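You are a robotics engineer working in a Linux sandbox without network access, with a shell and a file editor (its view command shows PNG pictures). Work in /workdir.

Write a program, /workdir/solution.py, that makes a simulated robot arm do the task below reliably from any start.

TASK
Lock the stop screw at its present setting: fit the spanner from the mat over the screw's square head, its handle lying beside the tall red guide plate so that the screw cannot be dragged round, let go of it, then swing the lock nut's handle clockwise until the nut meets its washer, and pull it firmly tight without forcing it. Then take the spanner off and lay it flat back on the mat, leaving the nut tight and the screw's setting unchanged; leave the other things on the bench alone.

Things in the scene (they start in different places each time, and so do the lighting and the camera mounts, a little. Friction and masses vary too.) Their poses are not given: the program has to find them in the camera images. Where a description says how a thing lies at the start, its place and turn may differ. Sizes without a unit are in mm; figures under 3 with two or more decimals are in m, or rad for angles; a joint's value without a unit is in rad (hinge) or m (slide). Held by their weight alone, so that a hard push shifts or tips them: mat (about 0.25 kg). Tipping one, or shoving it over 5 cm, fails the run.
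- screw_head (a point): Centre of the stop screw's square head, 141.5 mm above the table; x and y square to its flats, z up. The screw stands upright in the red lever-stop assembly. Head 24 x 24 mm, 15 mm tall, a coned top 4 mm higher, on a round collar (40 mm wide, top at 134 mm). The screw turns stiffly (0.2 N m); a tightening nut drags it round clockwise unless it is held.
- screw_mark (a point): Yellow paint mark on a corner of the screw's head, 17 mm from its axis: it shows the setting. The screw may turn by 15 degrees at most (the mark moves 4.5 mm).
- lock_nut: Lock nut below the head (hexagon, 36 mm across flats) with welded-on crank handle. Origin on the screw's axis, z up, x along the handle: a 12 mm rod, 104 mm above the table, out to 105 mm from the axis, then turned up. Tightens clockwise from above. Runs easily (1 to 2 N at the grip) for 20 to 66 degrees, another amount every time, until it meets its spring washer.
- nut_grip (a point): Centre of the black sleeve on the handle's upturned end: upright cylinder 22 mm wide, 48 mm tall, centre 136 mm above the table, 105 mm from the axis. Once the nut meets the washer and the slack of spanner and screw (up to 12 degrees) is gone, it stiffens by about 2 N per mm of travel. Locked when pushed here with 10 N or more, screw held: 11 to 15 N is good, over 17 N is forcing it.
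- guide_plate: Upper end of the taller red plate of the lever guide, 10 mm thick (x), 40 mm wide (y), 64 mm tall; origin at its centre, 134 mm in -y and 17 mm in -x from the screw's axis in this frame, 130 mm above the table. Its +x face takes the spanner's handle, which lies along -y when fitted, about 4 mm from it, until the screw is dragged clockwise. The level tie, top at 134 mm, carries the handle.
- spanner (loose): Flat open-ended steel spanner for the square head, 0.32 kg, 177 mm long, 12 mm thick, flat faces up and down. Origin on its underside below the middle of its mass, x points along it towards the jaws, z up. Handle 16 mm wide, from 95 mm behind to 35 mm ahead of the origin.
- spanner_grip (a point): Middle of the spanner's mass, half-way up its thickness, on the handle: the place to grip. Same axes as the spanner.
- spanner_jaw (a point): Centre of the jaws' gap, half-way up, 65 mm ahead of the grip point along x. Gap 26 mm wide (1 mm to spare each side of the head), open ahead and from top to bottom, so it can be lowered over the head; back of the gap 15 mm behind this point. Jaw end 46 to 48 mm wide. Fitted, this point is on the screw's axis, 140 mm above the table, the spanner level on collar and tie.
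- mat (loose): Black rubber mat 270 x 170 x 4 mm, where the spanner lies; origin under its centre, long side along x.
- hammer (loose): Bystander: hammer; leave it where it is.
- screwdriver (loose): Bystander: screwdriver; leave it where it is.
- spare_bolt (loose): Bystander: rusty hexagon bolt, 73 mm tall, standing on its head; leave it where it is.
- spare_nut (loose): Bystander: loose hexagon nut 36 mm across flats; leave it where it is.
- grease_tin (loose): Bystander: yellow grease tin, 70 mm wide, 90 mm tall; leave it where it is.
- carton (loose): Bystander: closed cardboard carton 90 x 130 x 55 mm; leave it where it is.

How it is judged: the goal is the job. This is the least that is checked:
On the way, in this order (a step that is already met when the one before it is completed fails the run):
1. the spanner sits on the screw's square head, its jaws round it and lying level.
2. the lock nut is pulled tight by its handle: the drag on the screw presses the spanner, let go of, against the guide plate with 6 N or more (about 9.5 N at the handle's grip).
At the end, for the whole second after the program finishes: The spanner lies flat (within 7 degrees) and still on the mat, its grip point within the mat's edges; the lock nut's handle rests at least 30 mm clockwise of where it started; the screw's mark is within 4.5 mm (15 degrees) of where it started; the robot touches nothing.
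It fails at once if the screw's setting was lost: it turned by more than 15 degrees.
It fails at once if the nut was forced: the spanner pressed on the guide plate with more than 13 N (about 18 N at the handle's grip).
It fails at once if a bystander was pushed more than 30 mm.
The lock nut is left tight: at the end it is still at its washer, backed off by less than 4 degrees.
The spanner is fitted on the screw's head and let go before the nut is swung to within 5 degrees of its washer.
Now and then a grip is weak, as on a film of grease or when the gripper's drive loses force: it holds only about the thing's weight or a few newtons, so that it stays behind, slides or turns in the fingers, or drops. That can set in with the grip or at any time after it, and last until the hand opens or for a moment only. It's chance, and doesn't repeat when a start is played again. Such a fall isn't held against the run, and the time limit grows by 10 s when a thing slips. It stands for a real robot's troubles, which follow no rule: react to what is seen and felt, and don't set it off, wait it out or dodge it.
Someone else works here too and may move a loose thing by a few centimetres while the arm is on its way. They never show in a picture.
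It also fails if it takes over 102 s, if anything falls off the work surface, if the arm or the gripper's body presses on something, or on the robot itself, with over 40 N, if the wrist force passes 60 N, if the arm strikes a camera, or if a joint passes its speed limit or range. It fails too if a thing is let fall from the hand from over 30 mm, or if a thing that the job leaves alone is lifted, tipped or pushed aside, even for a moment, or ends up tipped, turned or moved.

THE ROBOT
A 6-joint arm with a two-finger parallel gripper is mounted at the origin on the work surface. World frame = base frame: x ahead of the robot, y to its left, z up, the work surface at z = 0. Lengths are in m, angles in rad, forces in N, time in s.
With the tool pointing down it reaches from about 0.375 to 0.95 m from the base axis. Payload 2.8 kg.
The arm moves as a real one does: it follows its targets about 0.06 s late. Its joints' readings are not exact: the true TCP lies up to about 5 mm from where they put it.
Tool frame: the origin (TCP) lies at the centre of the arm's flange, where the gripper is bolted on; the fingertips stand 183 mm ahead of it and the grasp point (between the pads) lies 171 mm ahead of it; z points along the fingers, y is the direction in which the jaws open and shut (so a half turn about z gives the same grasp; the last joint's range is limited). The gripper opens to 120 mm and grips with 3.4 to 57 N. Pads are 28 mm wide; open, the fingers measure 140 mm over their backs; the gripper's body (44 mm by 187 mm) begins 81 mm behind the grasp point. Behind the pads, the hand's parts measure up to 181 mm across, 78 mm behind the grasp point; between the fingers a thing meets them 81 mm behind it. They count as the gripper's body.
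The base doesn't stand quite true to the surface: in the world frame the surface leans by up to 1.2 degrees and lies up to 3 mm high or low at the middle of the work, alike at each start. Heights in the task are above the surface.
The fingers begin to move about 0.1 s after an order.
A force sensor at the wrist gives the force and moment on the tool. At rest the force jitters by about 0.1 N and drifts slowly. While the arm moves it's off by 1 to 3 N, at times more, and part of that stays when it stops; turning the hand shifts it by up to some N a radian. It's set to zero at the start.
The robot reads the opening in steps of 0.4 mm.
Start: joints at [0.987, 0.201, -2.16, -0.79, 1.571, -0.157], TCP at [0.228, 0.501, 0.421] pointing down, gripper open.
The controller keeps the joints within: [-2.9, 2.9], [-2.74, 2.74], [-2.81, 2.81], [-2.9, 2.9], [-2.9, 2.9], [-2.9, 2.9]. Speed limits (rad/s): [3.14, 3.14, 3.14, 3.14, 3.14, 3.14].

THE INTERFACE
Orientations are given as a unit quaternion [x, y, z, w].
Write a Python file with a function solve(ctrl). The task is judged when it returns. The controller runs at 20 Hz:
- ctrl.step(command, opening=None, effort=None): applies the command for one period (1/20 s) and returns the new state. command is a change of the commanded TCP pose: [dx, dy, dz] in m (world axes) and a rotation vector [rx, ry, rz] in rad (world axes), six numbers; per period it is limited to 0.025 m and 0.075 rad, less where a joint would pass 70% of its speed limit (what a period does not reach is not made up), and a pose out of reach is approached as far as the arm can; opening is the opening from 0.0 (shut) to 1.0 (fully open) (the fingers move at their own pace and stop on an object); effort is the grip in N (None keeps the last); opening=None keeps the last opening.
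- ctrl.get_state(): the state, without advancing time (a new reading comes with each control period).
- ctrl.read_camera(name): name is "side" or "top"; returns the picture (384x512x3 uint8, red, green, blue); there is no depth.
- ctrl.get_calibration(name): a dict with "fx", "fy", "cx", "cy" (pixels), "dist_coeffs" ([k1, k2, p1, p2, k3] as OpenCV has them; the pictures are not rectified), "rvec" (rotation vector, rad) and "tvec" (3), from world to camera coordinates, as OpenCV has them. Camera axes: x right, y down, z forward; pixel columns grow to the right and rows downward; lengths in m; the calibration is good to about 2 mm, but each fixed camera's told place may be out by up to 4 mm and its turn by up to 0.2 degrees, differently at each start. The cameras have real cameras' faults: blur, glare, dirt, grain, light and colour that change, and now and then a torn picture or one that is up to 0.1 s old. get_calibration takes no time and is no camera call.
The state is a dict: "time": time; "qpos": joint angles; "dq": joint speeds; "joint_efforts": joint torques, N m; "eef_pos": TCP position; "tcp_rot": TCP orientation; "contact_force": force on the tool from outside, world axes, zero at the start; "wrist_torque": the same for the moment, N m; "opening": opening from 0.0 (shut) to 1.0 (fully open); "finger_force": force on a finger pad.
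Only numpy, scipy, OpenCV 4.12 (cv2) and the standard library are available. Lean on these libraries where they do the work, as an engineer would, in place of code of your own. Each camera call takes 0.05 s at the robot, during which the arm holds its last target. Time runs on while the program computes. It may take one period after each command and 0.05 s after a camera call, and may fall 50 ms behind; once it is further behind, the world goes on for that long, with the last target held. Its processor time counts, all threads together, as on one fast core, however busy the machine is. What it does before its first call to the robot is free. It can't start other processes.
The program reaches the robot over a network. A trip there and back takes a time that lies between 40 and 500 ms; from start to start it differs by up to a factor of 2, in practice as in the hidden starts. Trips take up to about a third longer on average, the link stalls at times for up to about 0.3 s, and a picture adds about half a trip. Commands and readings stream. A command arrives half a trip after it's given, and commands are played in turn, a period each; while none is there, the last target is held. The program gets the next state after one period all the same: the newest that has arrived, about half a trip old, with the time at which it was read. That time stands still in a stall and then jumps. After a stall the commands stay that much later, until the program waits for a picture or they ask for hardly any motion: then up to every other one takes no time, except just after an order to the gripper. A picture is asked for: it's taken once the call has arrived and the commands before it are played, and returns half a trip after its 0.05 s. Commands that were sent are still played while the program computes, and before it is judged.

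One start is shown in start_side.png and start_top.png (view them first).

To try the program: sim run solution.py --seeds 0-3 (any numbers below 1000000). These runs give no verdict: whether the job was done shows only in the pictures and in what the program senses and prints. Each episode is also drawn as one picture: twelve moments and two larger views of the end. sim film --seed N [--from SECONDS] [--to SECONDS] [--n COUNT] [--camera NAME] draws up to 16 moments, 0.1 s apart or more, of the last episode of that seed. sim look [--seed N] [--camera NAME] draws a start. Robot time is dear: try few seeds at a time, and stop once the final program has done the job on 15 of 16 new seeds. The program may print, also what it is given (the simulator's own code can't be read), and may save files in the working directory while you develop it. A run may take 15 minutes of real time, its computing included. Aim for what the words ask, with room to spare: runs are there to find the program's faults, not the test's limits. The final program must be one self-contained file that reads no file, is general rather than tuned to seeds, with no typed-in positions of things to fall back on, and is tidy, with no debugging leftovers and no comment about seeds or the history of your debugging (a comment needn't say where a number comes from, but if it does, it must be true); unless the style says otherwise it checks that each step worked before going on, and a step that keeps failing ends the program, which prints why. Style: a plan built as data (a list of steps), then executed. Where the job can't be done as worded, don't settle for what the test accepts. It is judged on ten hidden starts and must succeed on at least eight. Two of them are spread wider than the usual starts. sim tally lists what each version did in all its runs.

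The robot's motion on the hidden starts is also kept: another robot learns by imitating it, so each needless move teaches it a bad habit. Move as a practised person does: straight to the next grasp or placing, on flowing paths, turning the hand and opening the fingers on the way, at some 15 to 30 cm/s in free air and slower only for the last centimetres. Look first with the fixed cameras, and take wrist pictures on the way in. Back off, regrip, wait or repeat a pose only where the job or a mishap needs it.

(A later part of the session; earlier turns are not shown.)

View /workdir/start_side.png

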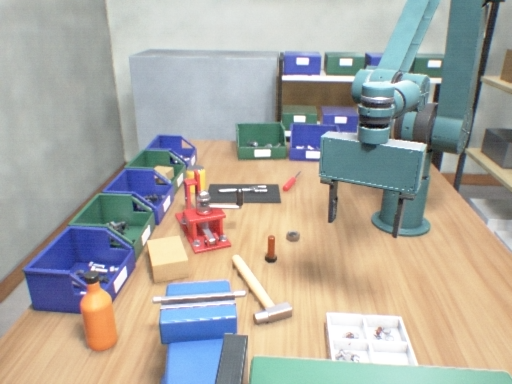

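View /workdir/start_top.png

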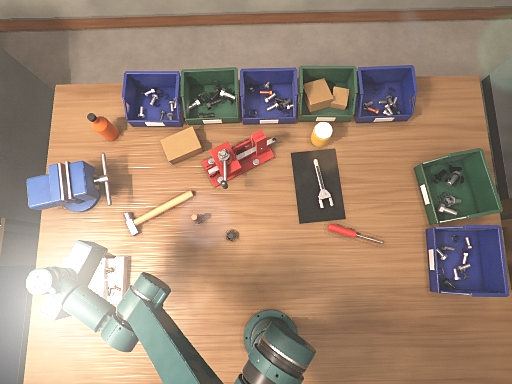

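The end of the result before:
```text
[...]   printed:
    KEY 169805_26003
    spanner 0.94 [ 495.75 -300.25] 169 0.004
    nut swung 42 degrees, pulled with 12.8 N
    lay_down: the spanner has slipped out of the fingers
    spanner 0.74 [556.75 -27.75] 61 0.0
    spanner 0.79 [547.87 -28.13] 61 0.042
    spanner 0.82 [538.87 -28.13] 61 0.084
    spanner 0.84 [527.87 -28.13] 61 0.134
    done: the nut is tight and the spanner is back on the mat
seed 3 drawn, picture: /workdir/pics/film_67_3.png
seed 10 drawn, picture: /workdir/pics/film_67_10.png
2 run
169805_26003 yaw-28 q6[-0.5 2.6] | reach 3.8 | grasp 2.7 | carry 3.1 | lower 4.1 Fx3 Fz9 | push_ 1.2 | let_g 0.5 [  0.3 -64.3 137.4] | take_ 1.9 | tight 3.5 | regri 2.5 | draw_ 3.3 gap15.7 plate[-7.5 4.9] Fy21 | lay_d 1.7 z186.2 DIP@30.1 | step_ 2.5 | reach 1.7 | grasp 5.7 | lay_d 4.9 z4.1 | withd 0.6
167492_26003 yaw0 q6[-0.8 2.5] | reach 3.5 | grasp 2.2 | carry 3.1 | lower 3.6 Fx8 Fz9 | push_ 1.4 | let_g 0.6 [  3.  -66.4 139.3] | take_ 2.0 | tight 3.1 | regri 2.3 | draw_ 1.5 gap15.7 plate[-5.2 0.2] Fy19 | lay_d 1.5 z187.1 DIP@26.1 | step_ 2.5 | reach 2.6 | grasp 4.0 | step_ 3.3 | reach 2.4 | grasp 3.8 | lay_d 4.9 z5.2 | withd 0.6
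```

```bash
cd /workdir && cat part_vision.py part_arm.py part_job.py > solution.py && wc -l solution.py && cat part_vision.py
```

```bash
cd /workdir && cat part_arm.py
```

```bash
cd /workdir && cat part_job.py
```

```bash
cd /workdir && ls pics | tail -20; sim tally
```

```text
948 solution.py
"""Lock the stop screw: fit the spanner, tighten the lock nut, put the spanner back.

The cameras place things to a few millimetres; the rest is done by touch. Positions are in the
bench frame (the world frame set true to the work surface), in metres.
"""
import graphlib
from collections import Counter, deque, namedtuple

import cv2
import numpy as np
from scipy.interpolate import make_interp_spline
from scipy.optimize import least_squares
from scipy.spatial.transform import Rotation

MM = 1e-3
DT = 0.05
UP = np.array([0.0, 0.0, 1.0])

# Found by touch, and alike at each start: the work surface as the arm reads it, and the turn
# about the base from the arm's readings to where the cameras see things.
BENCH_TURN = Rotation.from_rotvec([0.0074, 0.002, 0.0])
BENCH_ORIGIN = np.array([0.0, 0.0, 0.0002])
ARM_TO_CAMERAS = Rotation.from_euler("z", 0.007)
WORK_CENTRE, WORK_REACH = np.array([0.55, 0.0]), np.array([0.27, 0.52])   # where to search

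Pose = namedtuple("Pose", "xy yaw")


class Failure(Exception):
    """A step did not work."""


def wrap(angle, period=2 * np.pi):
    return (angle + period / 2) % period - period / 2


def heading(yaw):
    return np.array([np.cos(yaw), np.sin(yaw), 0.0])


def place(pose, points):
    """Points given in the frame of `pose`, in the bench frame."""
    c, s = np.cos(pose.yaw), np.sin(pose.yaw)
    return np.asarray(points, float) @ [[c, s, 0], [-s, c, 0], [0, 0, 1]] + [*pose.xy, 0]


def local(pose, points):
    """Points of the bench frame, in the frame of `pose`."""
    return place(Pose((0, 0), -pose.yaw), np.asarray(points) - [*pose.xy, 0])


def level(point, height):
    return np.array([point[0], point[1], height])


def bearing(point):
    return np.arctan2(point[1], point[0])


def beyond(value, margin):
    """What is left of `value` outside +-`margin`."""
    return value - np.clip(value, -margin, margin)


# ---------------------------------------------------------------------------- shapes (mm)

def box(x0, x1, y0, y1, z0, z1):
    return np.array([(x, y, z) for x in (x0, x1) for y in (y0, y1) for z in (z0, z1)]) * MM


def post(x, y, radius, z0, z1):
    return np.array([(x + radius * np.cos(a), y + radius * np.sin(a), z)
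                     for a in np.arange(12) * np.pi / 6 for z in (z0, z1)]) * MM


# Convex parts of the lever stop round the screw's axis, as they look, with their redness.
STOP_PARTS = [
    (box(-55, 55, -173.5, 81, 0, 10.5), 1),           # base
    (box(-54.5, 54.5, -37, 37, 70.5, 84), 1),         # bridge
    (box(20, 44, -34.5, 34.5, 10.5, 70.5), 1),
    (box(-44, -20, -34.5, 34.5, 10.5, 70.5), 1),
    (box(-22, -12, -154, -114, 10.5, 162), 1),        # tall guide plate
    (box(12, 22, -154, -114, 10.5, 124.5), 1),        # short guide plate
    (box(-12, 22, -154, -114, 124.5, 134), 1),        # tie
    (box(20, 40, -114, -37, 10.5, 43), 1),            # rib
    (box(-8.5, 8.5, -195, 76, 25, 31), 0),            # lever
    (box(12, 14, 43, 81, 10.5, 46), 1),               # lever's lugs
    (box(-14, -12, 43, 81, 10.5, 46), 1),
    (post(0, 0, 21, 84, 104), 1),                     # boss
    (post(0, 0, 19, 104, 112), 0),                    # nut, shank, collar, head
    (post(0, 0, 12, 112, 128), 0),
    (post(0, 0, 20, 128, 134), 0),
    (box(-12, 12, -12, 12, 134, 151), 0),
] + [(post(x, y, 12.3, 10.5, 13.2), 0) for x in (-41, 41) for y in (-100, 46)]   # bolts
CRANK_PARTS = [box(x, x + 29, -5, 5, 99, 109) for x in (18, 47, 76)] + [post(105, 0, 11, 112, 160)]

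# Flat shapes as (outline, brightness against their surroundings).
SPANNER_SHAPE = [
    ([(-103, 0), (-98, -8), (16, -8), (34, -22), (50, -23), (82, -23), (82, -13), (50, -13),
      (50, 13), (82, 13), (82, 23), (50, 23), (34, 22), (16, 8), (-98, 8)], 1.0),
    ([(-74, -3), (14, -3), (14, 3), (-74, 3)], 0.4),
]
MAT_SHAPE = [([(-135, -85), (135, -85), (135, 85), (-135, 85)], -1.0)]


# ---------------------------------------------------------------------------- vision

class Camera:
    def __init__(self, ctrl, name):
        cal = ctrl.get_calibration(name)
        self.ctrl, self.name = ctrl, name
        self.matrix = np.array([[cal["fx"], 0, cal["cx"]], [0, cal["fy"], cal["cy"]], [0, 0, 1]])
        self.dist = np.asarray(cal["dist_coeffs"], float)
        turn = Rotation.from_rotvec(np.array(cal["rvec"], float)) * ARM_TO_CAMERAS
        self.turn, self.tvec = turn * BENCH_TURN, turn.apply(BENCH_ORIGIN) + cal["tvec"]
        self.rvec = self.turn.as_rotvec()
        self.centre = -self.turn.inv().apply(self.tvec)

    def correct(self, shift):
        """From now on, place whatever this camera sees `shift` further along."""
        self.tvec, self.centre = self.tvec - self.turn.apply(shift), self.centre + shift

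    def picture(self, count=1):
        """Median of `count` pictures brought to one exposure, against grain and tearing."""
        shots = [self.ctrl.read_camera(self.name).astype(np.float32) for _ in range(count)]
        shots = [shot * (128 / shot.mean()) for shot in shots]
        return np.median(shots, axis=0)

    def project(self, points):
        return cv2.projectPoints(points, self.rvec, self.tvec, self.matrix, self.dist)[0][:, 0]

    def cover(self, parts, image):
        """Mask of the pixels of `image` that convex parts cover."""
        mask = np.zeros(image.shape[:2], np.uint8)
        for part in parts:
            cv2.fillConvexPoly(mask, cv2.convexHull(np.int32(self.project(part) + 0.5)), 1)
        return mask

    def plan_view(self, image, centre, reach, height, cell):
        """The image laid on a level plane (columns along x, rows along y), and its first cell."""
        cells = np.ceil(np.broadcast_to(reach, 2) / cell / 4).astype(int) * 2
        corner = centre - (2 * cells - 0.5) * cell
        x, y = np.meshgrid(*(centre[i] + (np.arange(-cells[i] // 2 - 1, cells[i] // 2 + 1) + 0.5)
                             * 4 * cell for i in range(2)))
        coarse = self.project(np.c_[x.ravel(), y.ravel(), np.full(x.size, height)])
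        grid = cv2.resize(coarse.reshape(*x.shape, 2).astype(np.float32), None, fx=4, fy=4)
        return cv2.remap(image, grid[4:-4, 4:-4], None, cv2.INTER_LINEAR), corner


def redness(image):
    """High on red paint and near zero on wood, steel and rubber, in any light."""
    r, g, b = cv2.split(cv2.GaussianBlur(image, (0, 0), 0.6))
    return np.minimum(r - 2 * g + b, 2 * (r - b)) / (r + 10)


def match_shape(camera, image, shape, height, centre, reach, yaws, cell):
    """Correlation and pose of the best match for a flat shape within `reach` of `centre`."""
    radius = max(np.linalg.norm(outline, axis=1).max() for outline, _ in shape) * MM
    half, rim = int((radius + 14 * MM) / cell), 2 * int(12 * MM / cell) + 1
    view, corner = camera.plan_view(image, centre, reach + half * cell, height, cell)
    best = (-1.0, None)
    for yaw in yaws:
        fine = np.zeros((4 * (2 * half + 1),) * 2, np.float32)
        for outline, level in shape:
            points = place(Pose((0, 0), yaw), np.pad(outline, ((0, 0), (0, 1))) * MM)[:, :2]
            cv2.fillPoly(fine, [np.int32((points / cell + half + 0.5) * 4)], level)
        template = cv2.resize(fine, None, fx=0.25, fy=0.25, interpolation=cv2.INTER_AREA)
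        mask = cv2.dilate(np.uint8(template != 0),
                          cv2.getStructuringElement(cv2.MORPH_ELLIPSE, (rim, rim)))
        template = cv2.GaussianBlur(template, (0, 0), 2 * MM / cell)
        scores = cv2.matchTemplate(view, template, cv2.TM_CCOEFF_NORMED, mask=mask)
        _, score, _, at = cv2.minMaxLoc(np.where(np.abs(scores) < 1, scores, 0))
        if score > best[0]:
            best = (score, Pose(corner + (np.array(at) + half) * cell, yaw))
    return best


def find_mat(camera, image, centre, reach):
    """Correlation and pose of the mat, which is darkest against the wood in the red channel."""
    red = np.ascontiguousarray(image[..., 0])
    _, pose = match_shape(camera, red, MAT_SHAPE, 4 * MM, centre, reach,
                          np.radians(np.arange(-90, 90, 10)), 10 * MM)
    return match_shape(camera, red, MAT_SHAPE, 4 * MM, pose.xy, 15 * MM,
                       pose.yaw + np.radians(np.arange(-6, 7, 2)), 4 * MM)


def find_spanner(camera, image, centre, reach, support):
    """Correlation and pose of the spanner, which outshines rubber, wood and paint in blue."""
    blue, height = np.ascontiguousarray(image[..., 2]), support + 10 * MM
    _, pose = match_shape(camera, blue, SPANNER_SHAPE, height, centre, reach,
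                          np.radians(np.arange(0, 360, 8)), 4 * MM)
    return match_shape(camera, blue, SPANNER_SHAPE, height, pose.xy, 8 * MM,
                       pose.yaw + np.radians(np.arange(-5, 6)), 1.5 * MM)


def without_spanner(camera, image, spanner):
    """The image with the spanner painted over in the colour of the mat."""
    hole = camera.cover([place(spanner, box(-112, 92, -32, 32, 4, 16))], image) > 0
    return np.where(hole[..., None], np.percentile(image[hole], 35, axis=0), image).astype(np.float32)


def changes(before, after):
    """What is new in a picture, allowing for a change of light."""
    ratio = (cv2.blur(after, (3, 3)) + 5) / (cv2.blur(before, (3, 3)) + 5)
    return after - before * cv2.medianBlur(np.uint8(np.clip(100 * ratio, 0, 255)), 31) / 100


def spanner_moved(camera, before, after, spanner, in_front):
    """Whether the spanner has left its place between two pictures; `in_front` may hide it."""
    mask = camera.cover([place(spanner, box(-120, 100, -25, 25, 4, 16))], before)
    mask[cv2.dilate(camera.cover(in_front, before), np.ones((5, 5))) > 0] = 0
    x, y, w, h = cv2.boundingRect(mask)
    dx, dy = 14, 5
    if mask.sum() < 60 or min(x - dx, y - dy) < 0:
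        return False
    before, after = (cv2.GaussianBlur(blue, (0, 0), 0.8) - cv2.GaussianBlur(blue, (0, 0), 2.5)
                     for blue in (before[..., 2], after[..., 2]))
    scores = cv2.matchTemplate(after[y - dy:y + h + dy, x - dx:x + w + dx], before[y:y + h, x:x + w],
                               cv2.TM_CCOEFF_NORMED, mask=mask[y:y + h, x:x + w])
    in_place = scores[dy, dx - 1:dx + 2].max()
    return in_place < 0.6 or scores.max() > in_place + 0.02


class StopView:
    """Compares one camera's red paint with a drawing of the lever stop near a guessed pose."""

    SUPERSAMPLE = 5

    def __init__(self, camera, red, pose):
        self.camera = camera
        self.parts = self.back_to_front(local(pose, camera.centre))
        pixels = camera.project(place(pose, np.vstack([part for part, _ in self.parts])))
        self.low = np.maximum(pixels.min(0).astype(int) - 6, 0)
        high = pixels.max(0).astype(int) + 7
        seen = red[self.low[1]:high[1], self.low[0]:high[0]]
        self.size = np.array(seen.shape[::-1])
        drawn = self.draw(pose, 0.0)
        self.near = cv2.dilate(np.uint8(drawn > 0.3), np.ones((9, 9))) > 0
        plain = np.median(seen[self.near & (drawn < 0.05)])
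        paint = np.percentile(seen[drawn > 0.9], 35)
        self.seen = np.clip((seen - plain) / max(paint - plain, 0.05), 0, 1)

    @staticmethod
    def back_to_front(eye):
        """The stop's parts in an order in which none is drawn over one that hides it."""
        low, high = (np.array([end(part, axis=0) for part, _ in STOP_PARTS])
                     for end in (np.min, np.max))
        apart = high[:, None] <= low[None] + MM
        beyond = eye > high[:, None]
        behind = (apart & beyond).any(2) | (apart & ~beyond).any(2).T
        hides = {j: np.flatnonzero(column) for j, column in enumerate((behind & ~behind.T).T)}
        try:
            order = list(graphlib.TopologicalSorter(hides).static_order())
        except graphlib.CycleError:
            order = np.argsort(high[:, 2])
        return [STOP_PARTS[i] for i in order]

    def draw(self, pose, crank, shift=0.0):
        parts = self.parts + [(place(Pose((0, 0), crank), part), 0) for part in CRANK_PARTS]
        pixels = self.camera.project(place(pose, np.vstack([part for part, _ in parts])) + shift)
        pixels = np.int32(((pixels - self.low + 0.5) * self.SUPERSAMPLE - 0.5) * 16)
        canvas = np.zeros(self.size[::-1] * self.SUPERSAMPLE, np.uint8)
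        ends = np.cumsum([len(part) for part, _ in parts])[:-1]
        for corners, (_, red) in zip(np.split(pixels, ends), parts):
            cv2.fillConvexPoly(canvas, cv2.convexHull(corners), 255 * red, shift=4)
        drawn = cv2.resize(canvas, self.size, interpolation=cv2.INTER_AREA)
        return cv2.GaussianBlur(drawn.astype(np.float32) / 255, (0, 0), 1.0)

    def misfit(self, pose, crank, shift=0.0):
        return (self.draw(pose, crank, shift) - self.seen)[self.near]


def refine(misfit, guess, steps):
    """Robust least squares, with slopes taken over `steps` to bridge the drawing's raster."""
    def slopes(p):
        return np.transpose([(misfit(p + d) - misfit(p - d)) / (2 * d.sum())
                             for d in np.diag(steps)])
    return least_squares(misfit, guess, slopes, x_scale=np.multiply(steps, 10), loss="cauchy",
                         f_scale=0.3, ftol=1e-3, max_nfev=8).x


def find_stop(top, top_image, side, side_image):
    """Pose of the lever stop (origin on the screw's axis) and the crank's angle within it.

    The top camera's calibration is corrected on the way, towards what the side camera sees.
    """
    top_red, side_red = redness(top_image), redness(side_image)
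    cell = 4 * MM
    view, corner = top.plan_view(top_red, WORK_CENTRE, WORK_REACH, 50 * MM, cell)
    view = cv2.GaussianBlur(view - np.median(view), (0, 0), 1.5)
    _, labels, stats, _ = cv2.connectedComponentsWithStats(
        np.uint8(view > 0.5 * np.percentile(view, 98.5)))
    largest = 1 + np.argmax(stats[1:, cv2.CC_STAT_AREA])
    middle, axes = cv2.PCACompute(corner + np.argwhere(labels == largest)[:, ::-1] * cell, None)
    guesses = [Pose(middle[0] + 44 * MM * y, np.arctan2(-y[0], y[1])) for y in (axes[0], -axes[0])]
    pose = min(guesses, key=lambda p: np.mean(StopView(top, top_red, p).misfit(p, 0.0) ** 2))

    above = StopView(top, top_red, pose)
    p = refine(lambda p: above.misfit(Pose(p[:2], p[2]), 0.0), [*pose.xy, pose.yaw], [MM, MM, 0.01])
    pose = Pose(p[:2], p[2])
    above, beside = StopView(top, top_red, pose), StopView(side, side_red, pose)
    crank = min(np.radians(np.arange(0, 360, 4)), key=lambda a: np.sum(above.misfit(pose, a) ** 2))

    # The side camera may see it all shifted across its line of sight, since both calibrations
    # are a little out. The shift is fitted too.
    across = np.cross(UP, place(pose, [0, 0, 0]) - side.centre)
    across /= np.linalg.norm(across)

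    def misfit(p):
        at = Pose(p[:2], p[2])
        return np.r_[above.misfit(at, p[3]), beside.misfit(at, p[3], p[4] * across + p[5] * UP)]

    p = refine(misfit, [*p, crank, 0, 0], [MM, MM, 0.008, 0.02, MM, MM])
    error = np.mean(above.misfit(Pose(p[:2], p[2]), p[3]) ** 2)
    if error > 0.07:
        raise Failure("the lever stop is not to be seen")
    shift = 0.65 * np.clip(p[4], -12 * MM, 12 * MM) * across
    top.correct(shift)
    return Pose(p[:2] + shift[:2], p[2]), p[3]
```

```text


# ---------------------------------------------------------------------------- arm

FINGER_LENGTH = 183 * MM
FULL_OPENING = 120 * MM
FREE_SPEED, ACCELERATION, TURN_SPEED = 0.28, 0.7, 1.25
WRIST_RANGE = 2.8


def rounded(points, radius=0.07):
    """A polyline with its corners rounded, as closely spaced points and their distances."""
    points = np.array(points, float)
    points = points[np.r_[True, np.linalg.norm(np.diff(points, axis=0), axis=1) > 1e-5]]
    path, u = [points[:1]], np.linspace(0, 1, 40)[:, None]
    for before, corner, after in zip(points, points[1:], points[2:]):
        a, b = (corner + (end - corner) * min(0.499, radius / np.linalg.norm(end - corner))
                for end in (before, after))
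        path.append((1 - u) ** 2 * a + 2 * u * (1 - u) * corner + u ** 2 * b)
    path = np.vstack(path + [points[-1:] + 1e-6])
    along = np.r_[0, np.cumsum(np.linalg.norm(np.diff(path, axis=0), axis=1))]
    even = np.linspace(0, along[-1], 200)
    return make_interp_spline(along, path, k=1)(even), even


class Arm:
    """Commands the fingertips' position and the hand's yaw, the hand square to the bench."""

    def __init__(self, ctrl):
        self.ctrl = ctrl
        self.recent = deque(maxlen=6)
        self.squeeze, self.since_order, self.weak_for = 0.0, 0, 0
        self.read(ctrl.get_state())
        self.tcp = np.array(self.state["eef_pos"])
        self.turn = Rotation.from_quat(self.state["tcp_rot"])
        self.goal, self.stride = self.tip, np.zeros(3)
        self.yaw = bearing((BENCH_TURN.inv() * self.turn).apply([1, 0, 0]))
        self.wrist_zero = self.state["qpos"][5] - bearing(self.goal) + self.yaw

    def read(self, state):
        self.state = state
        tip = state["eef_pos"] + Rotation.from_quat(state["tcp_rot"]).apply(FINGER_LENGTH * UP)
        self.tip, self.force, self.moment = BENCH_TURN.inv().apply(
            [tip - BENCH_ORIGIN, state["contact_force"], state["wrist_torque"]])
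        self.recent.append(np.r_[self.force, self.moment])
        self.gap = state["opening"] * FULL_OPENING

    def wrist(self, point, yaw):
        """Roughly the last joint's angle with the hand at `point` and `yaw`."""
        return self.wrist_zero + bearing(point) - yaw

    def nearest_yaw(self, point, yaw, period):
        """The least turn within the wrist's range that gives `yaw`, give or take `period`."""
        return min(wrap(yaw) + period * np.arange(-2, 3), key=lambda option: abs(option - self.yaw)
                   + 100 * abs(beyond(self.wrist(point, option), WRIST_RANGE)))

    def step(self, goal, yaw=None, gap=None, effort=None):
        self.stride = goal - self.goal
        self.goal, self.yaw = np.array(goal), self.yaw if yaw is None else yaw
        tcp = BENCH_TURN.apply(self.goal + FINGER_LENGTH * UP) + BENCH_ORIGIN
        turn = BENCH_TURN * Rotation.from_euler("xz", [np.pi, self.yaw])
        command = np.r_[tcp - self.tcp, (turn * self.turn.inv()).as_rotvec()]
        self.tcp, self.turn = tcp, turn
        self.read(self.ctrl.step(command, None if gap is None else gap / FULL_OPENING, effort))
        self.since_order += 1
        if gap is not None or effort is not None:
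            self.squeeze, self.since_order = 0.0 if gap else effort, 0
        weak = self.since_order > 11 and self.state["finger_force"] < 0.75 * self.squeeze
        self.weak_for = self.weak_for + 1 if weak else 0

    def wait(self, seconds):
        for _ in range(round(seconds / DT)):
            self.step(self.goal)

    def travel(self, points, yaw=None, may_turn=None, gap=None, end_speed=0.0, watch=None):
        """Flow through `points`, turning to `yaw` along the stretch that `may_turn` allows.

        `watch` is called each period; if it raises Failure, the arm brakes.
        """
        path, along = rounded([self.goal, *points])
        ds = along[1]
        free = may_turn(path) if may_turn else np.zeros(len(path))
        u = np.cumsum(free + 1e-6) / np.sum(free + 1e-6)
        yaws = self.yaw + (0 if yaw is None else yaw - self.yaw) * u * u * (3 - 2 * u)
        bend = np.linalg.norm(np.gradient(np.gradient(path, ds, axis=0), ds, axis=0), axis=1)
        speed = np.minimum.reduce([np.full(len(u), FREE_SPEED),
                                   np.sqrt(2 * ACCELERATION / (bend + 1e-6)),
                                   TURN_SPEED / (np.abs(np.gradient(yaws, ds)) + 1e-6)])
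        speed[0], speed[-1] = min(np.linalg.norm(self.stride) / DT, 0.04), end_speed
        speed = np.sqrt(np.min(speed ** 2 + 2 * ACCELERATION * np.abs(along - along[:, None]), 1))
        times = np.r_[0, np.cumsum(2 * ds / (speed[1:] + speed[:-1]))]
        ticks = np.linspace(0, times[-1], int(times[-1] / DT) + 2)[1:]
        try:
            for *goal, angle in make_interp_spline(times, np.c_[path, yaws], k=1)(ticks):
                self.step(np.array(goal), angle, gap)
                gap = None
                if watch:
                    watch()
        except Failure:
            while np.linalg.norm(self.stride) > 0.5 * MM:
                self.step(self.goal + 0.6 * self.stride)
            raise

    def creep(self, direction, lead):
        """A period's advance that keeps the target at most `lead` ahead of the last reading.

        This bounds the force of an unforeseen contact however late the readings come.
        """
        return direction * np.clip(lead - (self.goal - self.tip) @ direction, 0, 0.18 * lead)

    def ease_down(self):
        """Sink slowly until the latest readings are clear of the jolts of a fast move."""
        calm = 0
        for _ in range(20):
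            self.step(self.goal + self.creep(-UP, 5 * MM))
            calm += self.tip[2] - self.goal[2] < 6 * MM
            if calm > self.recent.maxlen:
                return

    def grip(self, gap, effort):
        """Order the fingers to `gap` and wait until they have come to rest."""
        gaps, start = [], self.gap
        self.step(self.goal, gap=gap, effort=effort)
        for _ in range(30):
            self.step(self.goal)
            gaps.append(self.gap)
            arrived = abs(self.gap - gap) < 2 * MM
            stopped = len(gaps) > 2 and np.ptp(gaps[-3:]) < 0.5 * MM and abs(self.gap - start) > MM
            if arrived or stopped and self.state["finger_force"] > 1:
                return


class Touch:
    """Force and moment on the hand in axes turned by `yaw`, zeroed on the latest readings."""

    def __init__(self, arm, yaw):
        self.arm, self.zero = arm, np.mean(arm.recent, axis=0)
        self.axes = np.array([heading(yaw), heading(yaw + np.pi / 2), UP])

    def refine_zero(self):
        """Average an earlier reading into the zero, unless a contact has begun since."""
        if np.linalg.norm(self.read()[1]) < 0.08:
            self.zero += 0.15 * (self.arm.recent[-3] - self.zero)

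    def read(self):
        wrench = (self.arm.recent[-1] + self.arm.recent[-2]) / 2 - self.zero
        return self.axes @ wrench[:3], self.axes @ wrench[3:]
```

```text


# ---------------------------------------------------------------------------- the job

MAT_TOP, BRIDGE_TOP, SEAT = 4 * MM, 84 * MM, 134 * MM
SHOULDER, HEAD_TOP, PLATE_TOP = 149 * MM, 153 * MM, 162 * MM
CLUTTER_HEIGHT, CARRY_HEIGHT = 100 * MM, 195 * MM
PLATE_BERTH = 0.19            # nearer the guide plate than this, paths keep above it
INNER_REACH = 0.42            # paths keep this far from the arm's base
SENSOR_HEIGHT = 208 * MM      # from the fingertips up to the point the moment is read about
TIP_CLEARANCE = 2 * MM        # fingertips above the spanner's underside
GRIP_BEHIND = 4 * MM          # pads behind the grip point, clear of the jaw end's flanks
REGRIP_AHEAD = 14 * MM        # a hold further forward leaves room to slide the jaws right off
JAW_AHEAD = 65 * MM + GRIP_BEHIND
HANDLE_WIDTH = 16 * MM
CRANK_RADIUS = 105 * MM
TIGHT_FORCE = 13.0
FIRM, LIGHT = 57.0, 8.0                   # grips
OPEN, ROUND_SLEEVE = 66 * MM, 25 * MM     # openings


class Job:
    """What is known of the bench, and the steps of the job.

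    A step that fails raises Failure, and leaves `where` saying where the spanner now is.
    """

    def __init__(self, ctrl):
        self.arm = Arm(ctrl)
        self.top, self.side = Camera(ctrl, "top"), Camera(ctrl, "side")
        self.where, self.tight = "unseen", False
        self.stop = self.mat = self.spanner = None   # poses
        self.crank = self.crank_start = None         # angles within the stop
        self.bare_image = None                       # the bench from above, less the spanner
        self.side_image = None                       # taken when the spanner was last located
        self.support = MAT_TOP                       # height of what the spanner lies on
        self.behind = GRIP_BEHIND                    # from the grip point back to the pads
        self.hang = TIP_CLEARANCE                    # from the fingertips down to its underside
        self.turned = 0.0                            # its yaw less the hand's
        self.last_held = None                        # where the hand last had it, or sought it
        self.seated = None                           # the hand's pose with it on the screw
        self.touch = None

    # ---- helpers

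    def check_held(self):
        """Fail if the fingers are empty. Lost just above where it lay, it is taken to lie there."""
        if self.arm.gap > HANDLE_WIDTH - 5 * MM:
            self.last_held = self.arm.tip
            return

        def just_above(pose, height, within):
            return (pose is not None and np.linalg.norm(self.last_held[:2] - pose.xy) < 25 * MM
                    and -10 * MM < self.last_held[2] - height < within)

        self.where = "lost"
        if just_above(self.seated, SEAT, 27 * MM):
            self.where = "screw"
        elif just_above(self.spanner, MAT_TOP, 50 * MM) and not self.tight:
            self.where = "mat"
        raise Failure("the spanner has slipped out of the fingers")

    def renew_weak_grip(self):
        """Take a fresh hold, if the grip stays weak while the spanner is resting on something."""
        if self.arm.weak_for > 4:
            print("the grip is weak: taking a fresh hold")
            self.arm.grip(self.arm.gap + 12 * MM, FIRM)
            self.arm.grip(0, LIGHT)
            self.arm.step(self.arm.goal, effort=FIRM)

    def to_plate(self, points):
        """The level way from `points` to the guide plate."""
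        return (place(self.stop, [0, -134 * MM, 0]) - points) * [1, 1, 0]

    def is_clear(self, path):
        """Where on a path the spanner can turn without meeting anything."""
        far = np.linalg.norm(self.to_plate(path), axis=1) > PLATE_BERTH
        return path[:, 2] > np.where(far, CLUTTER_HEIGHT, PLATE_TOP + 12 * MM)

    def climb(self, point):
        """Corners of a path from `point` up to carrying height, leaning towards the stop."""
        if point[2] >= CARRY_HEIGHT:
            return []
        way = self.to_plate(point)
        room = min(np.linalg.norm(way) - PLATE_BERTH, 0.12)
        if room < 0.04 or point[2] > CLUTTER_HEIGHT:
            return [level(point, CARRY_HEIGHT)]
        return [level(point, CLUTTER_HEIGHT + 10 * MM),
                level(point + room * way / np.linalg.norm(way), CARRY_HEIGHT)]

    def go(self, target, yaw, **options):
        """Travel to `target` over the stop and round the arm's base."""
        start, corners = self.arm.goal, [target]
        if np.linalg.norm((target - start)[:2]) > 35 * MM:
            up, down = [start, *self.climb(start)], [*self.climb(target)[::-1], target]
            line = np.linspace(up[-1], down[0], 21)
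            radii = np.linalg.norm(line[:, :2], axis=1)
            i = np.argmin(radii)
            if radii[i] < INNER_REACH and 2 < i < 18:
                up.append(level(line[i] * (INNER_REACH + 0.01) / radii[i], line[i, 2]))
            corners = up[1:] + down
        self.arm.travel(corners, yaw, self.is_clear, **options)

    def stop_parts(self):
        crank = [place(Pose((0, 0), self.crank), part) for part in CRANK_PARTS]
        return [place(self.stop, part) for part in [part for part, _ in STOP_PARTS] + crank]

    def hand_fits(self, spot, yaw):
        """Whether the open fingers and the gripper's body clear the stop, tips at `spot`."""
        corners = np.abs(local(Pose(spot[:2], yaw), np.vstack(self.stop_parts())))
        for half_length, half_width, above_tips in np.array([(19, 48, 12), (28, 100, 88)]) * MM:
            if np.any((corners[:, 0] < half_length) & (corners[:, 1] < half_width)
                      & (corners[:, 2] > spot[2] + above_tips)):
                return False
        return True

    def settle(self, touch):
        """Bear down in a light grip, so that a spanner that has slipped comes to lie level."""
        arm, heights = self.arm, deque(maxlen=12)
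        arm.step(arm.goal, effort=LIGHT)
        for _ in range(80):
            heights.append(arm.tip[2])
            force, _ = touch.read()
            if len(heights) == heights.maxlen and np.ptp(heights) < 0.5 * MM and force[2] > 4:
                break
            give = 0.025 * MM * beyond(force[0], 0.6) * touch.axes[0]
            arm.step(arm.goal + give + arm.creep(-UP, 3 * MM))
        arm.step(level(arm.goal, arm.tip[2] + 0.5 * MM), effort=FIRM)

    # ---- looking

    def survey(self):
        top_image, self.side_image = self.top.picture(3), self.side.picture(3)
        self.stop, self.crank = find_stop(self.top, top_image, self.side, self.side_image)
        self.crank_start = self.crank
        score, self.mat = find_mat(self.top, top_image, WORK_CENTRE, WORK_REACH)
        if score < 0.5:
            raise Failure("the mat is not to be seen")
        score, self.spanner = find_spanner(self.top, top_image, self.mat.xy, 0.14, MAT_TOP)
        if score < 0.6:
            raise Failure("the spanner is not to be seen")
        self.where, self.bare_image = "mat", without_spanner(self.top, top_image, self.spanner)

    def update_mat(self, image):
        score, mat = find_mat(self.top, image, self.mat.xy, 0.07)
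        if score > 0.65:
            self.mat = mat

    def step_aside(self):
        """Take the arm out of the top camera's view of the place last worked at."""
        arm = self.arm
        arm.grip(OPEN, FIRM)
        spot = level(0.5 * heading(min(bearing(self.last_held) + 0.75, 1.15)), 0.22)
        self.go(spot, arm.nearest_yaw(spot, arm.yaw, np.pi))

    def find_again(self):
        top_image, self.side_image = self.top.picture(3), self.side.picture(3)
        self.update_mat(top_image)
        news, on_stop = changes(self.bare_image, top_image), place(self.stop, [0, -70 * MM, 0])
        searches = {0.0: (WORK_CENTRE, WORK_REACH), BRIDGE_TOP / 2: (on_stop[:2], 0.12),
                    BRIDGE_TOP: (on_stop[:2], 0.1), SEAT: (on_stop[:2], 0.08)}
        found = {support: find_spanner(self.top, news, *area, support)
                 for support, area in searches.items()}
        support = max(found, key=lambda height: found[height][0])
        score, spanner = found[support]
        if score < 0.56:
            self.last_held = on_stop
            raise Failure("the spanner is not to be seen")
        self.spanner, self.support, self.where = spanner, support, "astray"
        ends = local(self.mat, place(spanner, [[-70 * MM, 0, 0], [60 * MM, 0, 0]]))
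        jaw = local(self.stop, place(spanner, [65 * MM, 0, 0]))
        if support == 0 and np.all(np.abs(ends[:, :2]) < [145 * MM, 95 * MM]):
            self.support, self.where = MAT_TOP, "mat"
        elif (support == SEAT and self.seated and np.linalg.norm(jaw) < 30 * MM
              and abs(wrap(spanner.yaw - self.stop.yaw - np.pi / 2)) < 0.15):
            self.where = "screw"

    # ---- fetching the spanner

    def reach(self):
        arm, spanner = self.arm, self.spanner
        for self.behind in np.r_[GRIP_BEHIND, -REGRIP_AHEAD, np.arange(20, 81, 15) * MM]:
            spot = place(spanner, [-self.behind, 0, self.support])
            if self.hand_fits(spot, spanner.yaw):
                break
        else:
            self.where = "lost"
            raise Failure("the spanner lies too near the stop for the hand to get at it")

        def turning(yaw):
            at_screw = wrap(self.stop.yaw + np.pi / 2 - spanner.yaw + yaw)
            wrist = np.array([arm.wrist(spot, yaw), arm.wrist(self.stop.xy, at_screw)])
            return (abs(yaw - arm.yaw) + abs(at_screw - yaw)
                    + np.abs(beyond(wrist, WRIST_RANGE)) @ [1000, 100])

        yaw = min(wrap(spanner.yaw) + np.pi * np.arange(-1, 2), key=turning)
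        hover = spot + 50 * MM * UP
        self.go(hover, yaw, gap=OPEN)
        self.last_held, self.turned = spot, spanner.yaw - yaw
        if self.where == "mat" and all(
                spanner_moved(self.side, self.side_image, self.side.picture(), spanner,
                              self.stop_parts()) for _ in range(2)):
            self.where = "lost"
            raise Failure("the spanner has been moved")

    def grasp(self):
        arm, lying_flat = self.arm, self.where == "mat"
        arm.travel([level(arm.goal, self.support + (15 if lying_flat else 35) * MM)], end_speed=0.015)
        touch = Touch(arm, arm.yaw)
        # On the stop its height is only roughly known, so the pads reach further down.
        floor = self.support + (TIP_CLEARANCE if self.support <= MAT_TOP else -8 * MM)
        while arm.goal[2] > floor - 0.5 * MM:
            arm.step(arm.goal + arm.creep(-UP, 3.8 * MM))
            if touch.read()[0][2] > 5:
                arm.travel([level(arm.goal, arm.tip[2] + TIP_CLEARANCE)])
                break
        arm.grip(0, FIRM)
        if not -1.5 * MM < arm.gap - HANDLE_WIDTH < (1.5 if lying_flat else 30) * MM:
            self.where = "lost"
            raise Failure("the fingers have not closed on the handle")
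        self.hang = max(arm.tip[2] - self.support, TIP_CLEARANCE)
        self.where = "hand"
        if lying_flat and not self.tight and (self.behind != GRIP_BEHIND or self.hang > 6 * MM):
            raise Failure("the spanner could not be gripped squarely at its middle")

    # ---- fitting it

    def carry_to_screw(self):
        """Stop short of the head, and a little wide of the guide plate."""
        arm = self.arm
        spot = place(self.stop, [2 * MM, -JAW_AHEAD - 8 * MM, PLATE_TOP + 9 * MM])
        yaw = arm.nearest_yaw(spot, self.stop.yaw + np.pi / 2 - self.turned, 2 * np.pi)
        self.seated = Pose(spot[:2], yaw)
        self.go(spot, yaw, end_speed=0.015, watch=self.check_held)
        arm.ease_down()
        self.touch, self.where = Touch(arm, self.stop.yaw), "screw"

    def lower_over_head(self):
        """Press down lightly; while one jaw bears on the head, slide towards that jaw."""
        arm, touch = self.arm, self.touch
        floor, trail = SEAT + self.hang + MM, deque(maxlen=40)
        side, bearing_for, sliding_for, slipped, sank_freely = 0.0, 0, 0, False, False
        for _ in range(260):
            self.check_held()
            self.seated = Pose(arm.tip[:2], arm.yaw)
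            height = arm.tip[2] - self.hang
            if height > HEAD_TOP + 2 * MM:
                touch.refine_zero()
            force, moment = touch.read()
            slipped |= arm.weak_for > 0 and height < HEAD_TOP + 5 * MM
            sank_freely |= force[2] < 1.5 and height < SHOULDER - 4 * MM
            if height < SEAT + 3.5 * MM and arm.goal[2] < floor + 0.1 * MM:
                break
            trail.append(arm.tip)
            stuck = len(trail) == trail.maxlen and np.ptp(trail, axis=0).max() < 0.7 * MM
            bearing_for = bearing_for + 1 if force[2] > max(4, abs(force[0])) else 0
            if stuck or bearing_for > 6 and height < SHOULDER - 7 * MM:
                self.settle(touch)
                break
            push = force[0]
            if force[2] > 2 and height > SHOULDER - 7 * MM:
                # The roll moment that the side force does not explain tells which jaw bears.
                side_force = (force[0] - moment[2] / (JAW_AHEAD + 6 * MM)) / 2
                side = 0.85 * side - SENSOR_HEIGHT * side_force - moment[1]
                on_plate = moment[0] < SENSOR_HEIGHT * force[1] - 20 * MM * force[2]
                push += force[2] * (1.0 if on_plate else np.sign(side))
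                sliding_for += 1
            # If sliding sideways does not help, it may be the back of the gap that bears.
            back = 0.25 * MM * (force[2] > 2 and 45 < sliding_for < 80)
            slide = np.clip(0.06 * MM * beyond(push, 0.6), -0.3 * MM, 0.3 * MM)
            lead = 2.8 * MM if SHOULDER - 4 * MM < height < HEAD_TOP + 2 * MM else 4.2 * MM
            sink = arm.creep(-UP, lead) * (force[2] < 5) + 0.03 * MM * max(force[2] - 7, 0) * UP
            goal = arm.goal + [slide, -back, 0] @ touch.axes + sink
            arm.step(level(goal, max(goal[2], floor)))
        if slipped:
            raise Failure("the spanner has slipped in the fingers while going over the head")
        # It stops early both when perched on the head and when it has slid down the pads.
        if arm.tip[2] - self.hang > SEAT + (10 if sank_freely else 6) * MM:
            raise Failure("the jaws do not go down over the head")

    def push_home(self):
        """The back of the gap meeting the head shows that the jaws are round it."""
        arm, touch = self.arm, self.touch
        across, ahead, _ = touch.axes
        start = arm.tip
        for _ in range(100):
            self.check_held()
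            self.renew_weak_grip()
            force, _ = touch.read()
            rubbing = 0.8 * max(abs(force[0]), abs(force[2]))
            if -force[1] > 3 + rubbing:
                arm.travel([arm.goal - ((arm.goal - arm.tip) @ ahead + 2.5 * MM) * ahead])
                self.seated = Pose(arm.goal[:2], arm.yaw)
                return
            if (arm.tip - start) @ ahead > 25 * MM:
                break
            give = 0.025 * MM * (beyond(force[0], 0.6) * across + 0.4 * max(force[2] - 2, 0) * UP)
            arm.step(arm.goal + give + arm.creep(ahead, 7 * MM) * (arm.weak_for == 0))
        raise Failure("the head is not between the jaws")

    def let_go(self):
        self.arm.grip(OPEN, FIRM)
        if self.arm.gap < OPEN - 5 * MM:
            raise Failure("the fingers do not open")
        self.where = "fitted"

    # ---- locking the nut

    def on_crank(self, angle):
        return place(self.stop, CRANK_RADIUS * heading(angle) + 122 * MM * UP)

    def take_crank(self):
        """Close loosely round the sleeve, so that it can turn and slide between the pads."""
        arm = self.arm
        spot = self.on_crank(self.crank)
        yaw = arm.nearest_yaw(spot, self.stop.yaw + self.crank, np.pi)
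        if arm.wrist(spot, yaw) > WRIST_RANGE - np.radians(40):
            yaw += np.pi
        self.go(spot, yaw, gap=OPEN)
        self.last_held = spot
        arm.grip(ROUND_SLEEVE, FIRM)
        if abs(arm.gap - ROUND_SLEEVE) > 3 * MM:
            raise Failure("the fingers have not closed round the crank's sleeve")

    def tighten(self):
        """Swing the crank, the target never further ahead than would just pull the nut tight."""
        arm, angle, stride = self.arm, self.crank, 0.0
        yaw_offset = arm.yaw - angle
        for _ in range(400):
            reached = angle + wrap(bearing(local(self.stop, arm.tip)) - angle)
            swung = self.crank_start - reached
            # One pad takes the whole pull, and the reading is the mean of the two.
            askew = arm.yaw - yaw_offset - angle
            by_pad = 2 * arm.state["finger_force"] / np.cos(askew)
            by_wrist = arm.moment @ heading(self.stop.yaw + reached) / SENSOR_HEIGHT
            pull = max(by_pad, by_wrist - 2)
            if pull > 0.5:
                self.crank = reached + (arm.gap - ROUND_SLEEVE) / 2 / CRANK_RADIUS
            if pull > TIGHT_FORCE - 0.8:
                break
            if arm.gap > ROUND_SLEEVE + 6 * MM:
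                raise Failure("the fingers give way")
            if self.crank - reached > np.radians(15):
                raise Failure("the crank is not felt between the fingers")
            if askew > np.radians(22) and pull < 4:
                raise Failure("the wrist is at the end of its range")
            if swung > np.radians(95):
                raise Failure("the nut does not meet its washer")
            spring = (TIGHT_FORCE + 0.5 - pull) / 1.4 + 0.35 * pull   # mm, with the arm's give
            slack = 4 * np.clip(3.5 - pull, 0, 2)
            room = (spring + slack) * MM - (reached - angle) * CRANK_RADIUS
            surely_free = (np.radians(20) - self.crank_start + angle) * CRANK_RADIUS
            stride = min(max(0.5 * room, 0.3 * surely_free, 0.16 * MM), stride + MM, 5 * MM)
            angle -= stride / CRANK_RADIUS
            spot = self.on_crank(angle)
            arm.step(spot, max(angle + yaw_offset, arm.wrist(spot, WRIST_RANGE)))
        else:
            raise Failure("the nut does not come tight")
        if swung < np.radians(18):
            raise Failure("the crank is blocked short of the washer")
        arm.wait(0.2)
        print(f"nut swung {np.degrees(swung):.0f} degrees, pulled with "
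              f"{2 * arm.state['finger_force']:.1f} N")
        arm.grip(OPEN, FIRM)
        self.tight, self.where = True, "screw"
        dragged = place(self.seated, [0, 0, 0]) - 2 * MM * heading(self.stop.yaw)
        self.seated = Pose(dragged[:2], self.seated.yaw - np.radians(1.7))

    # ---- putting the spanner back

    def regrip(self):
        arm = self.arm
        if arm.gap < OPEN - 5 * MM:
            arm.grip(OPEN, FIRM)
        spot = level(self.seated.xy, SEAT) + REGRIP_AHEAD * heading(self.stop.yaw + np.pi / 2)
        self.go(spot, self.seated.yaw)
        self.update_mat(self.top.picture())
        arm.wait(0.15)
        self.touch, self.last_held = Touch(arm, self.stop.yaw), spot
        arm.grip(0, LIGHT)
        if arm.gap < HANDLE_WIDTH - 5 * MM:
            self.where = "lost"
            raise Failure("the spanner is not on the screw")
        self.hang, self.behind = max(arm.tip[2] - SEAT, 0), GRIP_BEHIND - REGRIP_AHEAD

    def draw_off(self):
        """Slide the jaws back off the head: wedged by the drag, they would jam if lifted.

        As they come free, the handle is steered up and away from the guide plate.
        """
        arm, touch = self.arm, self.touch
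        across, ahead, _ = touch.axes
        start = local(self.stop, arm.tip)[1]
        end = max(start - 35 * MM, -96 * MM)   # the pads stay short of the guide plate
        # The arm is stiff outwards and down: a level pull outwards would bear hard on the seat.
        slope = 0.75 * max(-ahead @ heading(bearing(arm.tip)), 0)
        steered = 0.0
        arm.step(arm.goal, effort=FIRM)
        for _ in range(160):
            self.check_held()
            self.renew_weak_grip()
            force, _ = touch.read()
            reached, aimed = local(self.stop, [arm.tip, arm.goal])[:, 1]
            if reached < end + 7 * MM and aimed < end + 0.1 * MM and steered > 0.99:
                arm.travel([arm.goal + 4 * MM * across + 8 * MM * UP], end_speed=0.04)
                self.where = "hand"
                return
            ease = np.clip(min(1.5 - force[0] / 7, 2.5 - np.linalg.norm(force) / 16), 0, 1)
            pace = 2 * MM if reached < start - 4 * MM else MM / (1 + 2.5 * slope)
            back = np.clip(aimed - end, 0, pace * ease * (arm.weak_for == 0))
            steer = np.clip(min((start - reached) / (16 * MM), 1) - steered, 0, 0.15)
            steered += steer
            aside = 0.018 * MM * max(force[0], 0) + 5 * MM * steer
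            up = 0.009 * MM * (force[2] + 2) + slope * back + 4 * MM * steer
            arm.step(arm.goal + [aside, -back, up] @ touch.axes, arm.yaw + 0.04 * steer)
        raise Failure("the spanner does not come off the head")

    def lay_down(self):
        arm = self.arm
        yaw = arm.nearest_yaw(self.mat.xy, self.mat.yaw, np.pi)
        spot = place(Pose(self.mat.xy, yaw + self.turned),
                     [10 * MM - self.behind, 0, MAT_TOP + self.hang])
        self.go(spot + 12 * MM * UP, yaw, end_speed=0.015, watch=self.check_held)
        arm.ease_down()
        touch = Touch(arm, yaw)
        while touch.read()[0][2] < 2.8 and arm.tip[2] > MAT_TOP - 3 * MM:
            self.check_held()
            arm.step(arm.goal + arm.creep(-UP, 3.5 * MM))
        if arm.tip[2] - spot[2] > 3 * MM:
            self.settle(touch)
        arm.step(level(arm.goal, arm.tip[2]))
        arm.grip(OPEN, FIRM)
        self.where = "lost"
        if not -4 * MM < arm.tip[2] - spot[2] < 11 * MM:
            raise Failure("the spanner has not met the mat at the height expected")
        if self.tight:
            self.where = "laid"

    def withdraw(self):
        self.arm.travel([self.arm.goal + 0.07 * UP])
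        self.where = "mat"


FETCH = [Job.reach, Job.grasp]
FIT = [Job.carry_to_screw, Job.lower_over_head, Job.push_home, Job.let_go]
LOCK = [Job.take_crank, Job.tighten]
PUT_BACK = [Job.regrip, Job.draw_off, Job.lay_down]
SEEK = [Job.step_aside, Job.find_again]

# The steps to take, by where the spanner is and whether the nut is tight. Without a mishap,
# the first plan is the whole job but for lifting the hand away.
PLANS = {
    ("unseen", False): [Job.survey, *FETCH, *FIT, *LOCK, *PUT_BACK],
    ("mat", False): [*FETCH, *FIT, *LOCK, *PUT_BACK],
    ("fitted", False): [Job.let_go, *LOCK, *PUT_BACK],
    ("laid", True): [Job.withdraw],
    ("mat", True): [],
    **{(where, tight): steps for tight in (False, True) for where, steps in [
        ("screw", PUT_BACK), ("hand", [Job.lay_down]), ("astray", [*FETCH, Job.lay_down]),
        ("lost", SEEK)]},
}
TRIES, MOST_PLANS = 4, 20


def solve(ctrl):
    job, failures = Job(ctrl), Counter()
    for _ in range(MOST_PLANS):
        plan = PLANS[job.where, job.tight]
        if not plan:
            print("done: the nut is tight and the spanner is back on the mat")
            return
        for step in plan:
            try:
                step(job)
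            except Failure as why:
                print(f"{step.__name__}: {why}")
                failures[step] += 1
                if failures[step] == TRIES:
                    print(f"giving up: {step.__name__} has failed {TRIES} times")
                    return
                break
    print("giving up: the job makes no progress")
```

```text
film_53_7.png
film_61_21.png
film_61_22.png
film_61_23.png
film_61_24.png
film_61_25.png
film_61_26.png
film_61_27.png
film_61_28.png
film_65_12.png
film_65_24.png
film_65_25.png
film_65_27.png
film_67_10.png
film_67_3.png
look_1.png
look_2.png
part_0_12.png
part_1_12.png
part_2_5.png
versions 1-4: 20 runs
version 5, exp.py: 1 runs, on seeds 3; peak wrist force 26 N, highest fall 0 mm, largest shift of a thing to be left alone 0 mm
version 6, exp.py: 3 runs, on seeds 0-2; peak wrist force 38 N, highest fall 2 mm, largest shift of a thing to be left alone 0 mm
version 7, exp.py: 6 runs, on seeds 2-7; peak wrist force 17 N, highest fall 0 mm, largest shift of a thing to be left alone 0 mm
version 8, exp.py: 2 runs, on seeds 8-9; peak wrist force 19 N, highest fall 0 mm, largest shift of a thing to be left alone 0 mm
version 9, exp.py: 4 runs, on seeds 8,10-12; peak wrist force 42 N, highest fall 0 mm, largest shift of a thing to be left alone 0 mm
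version 10, exp.py: 4 runs, on seeds 12-15; peak wrist force 43 N, highest fall 1 mm, largest shift of a thing to be left alone 0 mm
version 11, exp.py: 2 runs, on seeds 12,15; peak wrist force 50 N, highest fall 0 mm, largest shift of a thing to be left alone 0 mm
version 12, exp.py: 6 runs, on seeds 12,16-20; peak wrist force 43 N, highest fall 0 mm, largest shift of a thing to be left alone 0 mm
version 13, inj.py: 5 runs, on seeds 3-5,7,10; peak wrist force 33 N, highest fall 8 mm, largest shift of a thing to be left alone 0 mm
version 14, exp.py: 8 runs, on seeds 21-28; peak wrist force 30 N, highest fall 0 mm, largest shift of a thing to be left alone 0 mm
version 15, exp.py: 4 runs, on seeds 12,24-25,27; peak wrist force 38 N, highest fall 0 mm, largest shift of a thing to be left alone 0 mm
version 16, inj.py: 2 runs, on seeds 3,10; peak wrist force 46 N, highest fall 34 mm, largest shift of a thing to be left alone 0 mm
The program as it stands hasn't run.
```

View /workdir/pics/film_67_3.png

```bash
cd /workdir && awk 'length>100 {print FILENAME": "FNR": "length}' part_*.py | grep -v "part_log\|part_inj"; python3 -m pyflakes solution.py 2>&1 | head; for n in $(grep -oE "^[A-Z_]+(, [A-Z_]+)* =" solution.py | tr -d '=,' ); do c=$(grep -c "\b$n\b" solution.py); [ $c -lt 2 ] && echo unused $n; done; for n in $(grep -oE "def [a-z_]+" solution.py | cut -c5-); do c=$(grep -c "\b$n\b" solution.py); [ $c -lt 2 ] && echo unused $n; done
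```

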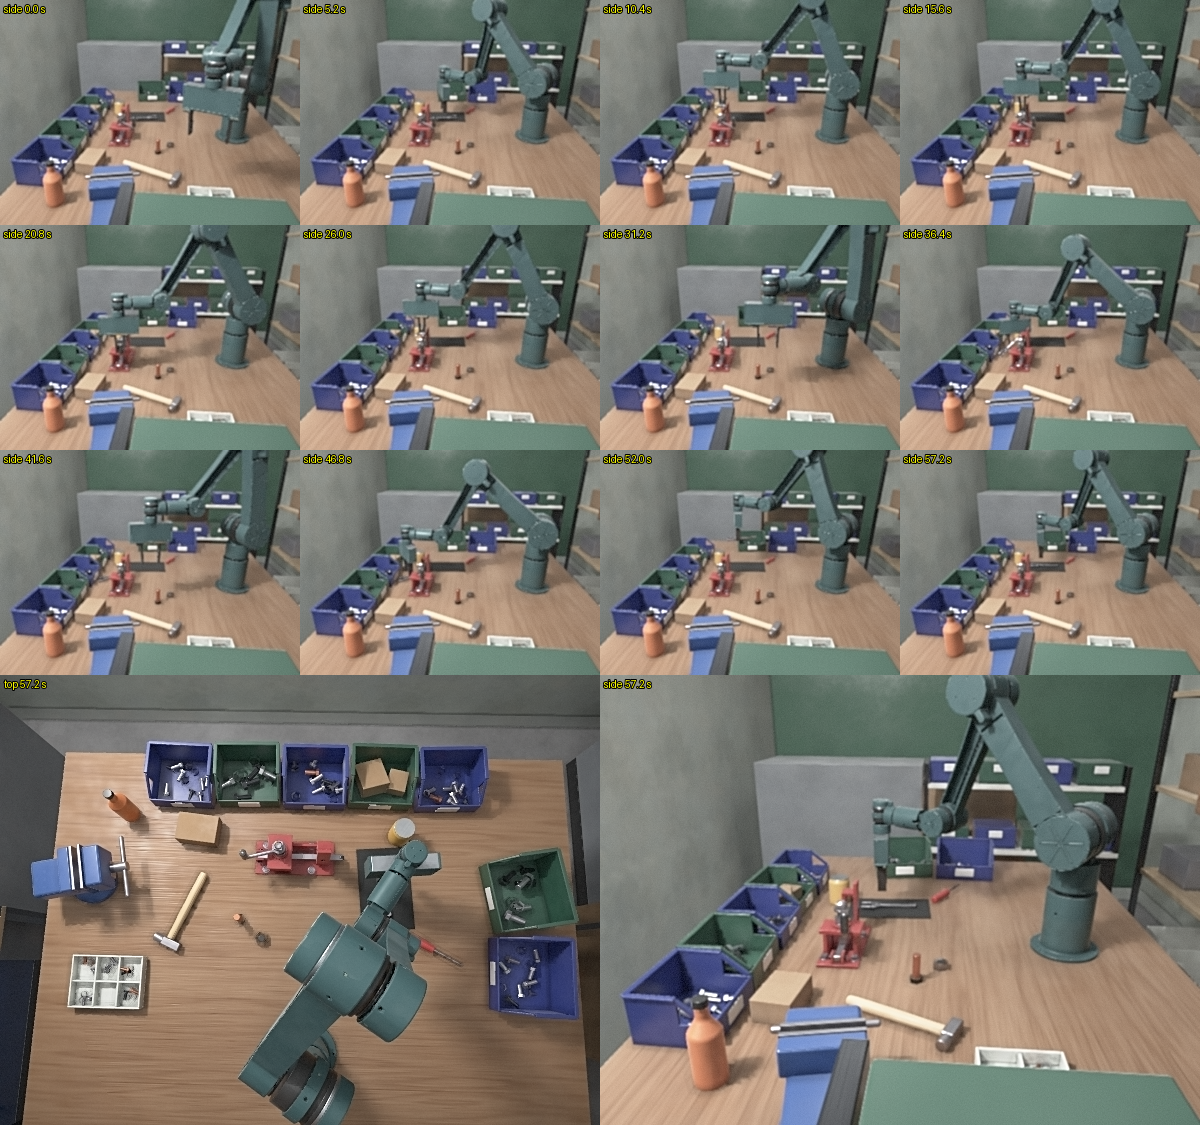

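```text
part_exp.py: 14: 133
part_exp.py: 19: 101
part_exp.py: 29: 112
part_exp.py: 30: 154
part_exp.py: 31: 125
part_exp.py: 32: 117
part_exp.py: 39: 107
part_exp2.py: 14: 133
part_exp2.py: 19: 101
part_exp2.py: 28: 163
part_exp2.py: 29: 125
part_exp2.py: 30: 117
part_exp2.py: 35: 112
part_exp2.py: 44: 174
part_job.py: 208: 102
part_vision.py: 199: 102
part_vision.py: 218: 101
unused solve
```

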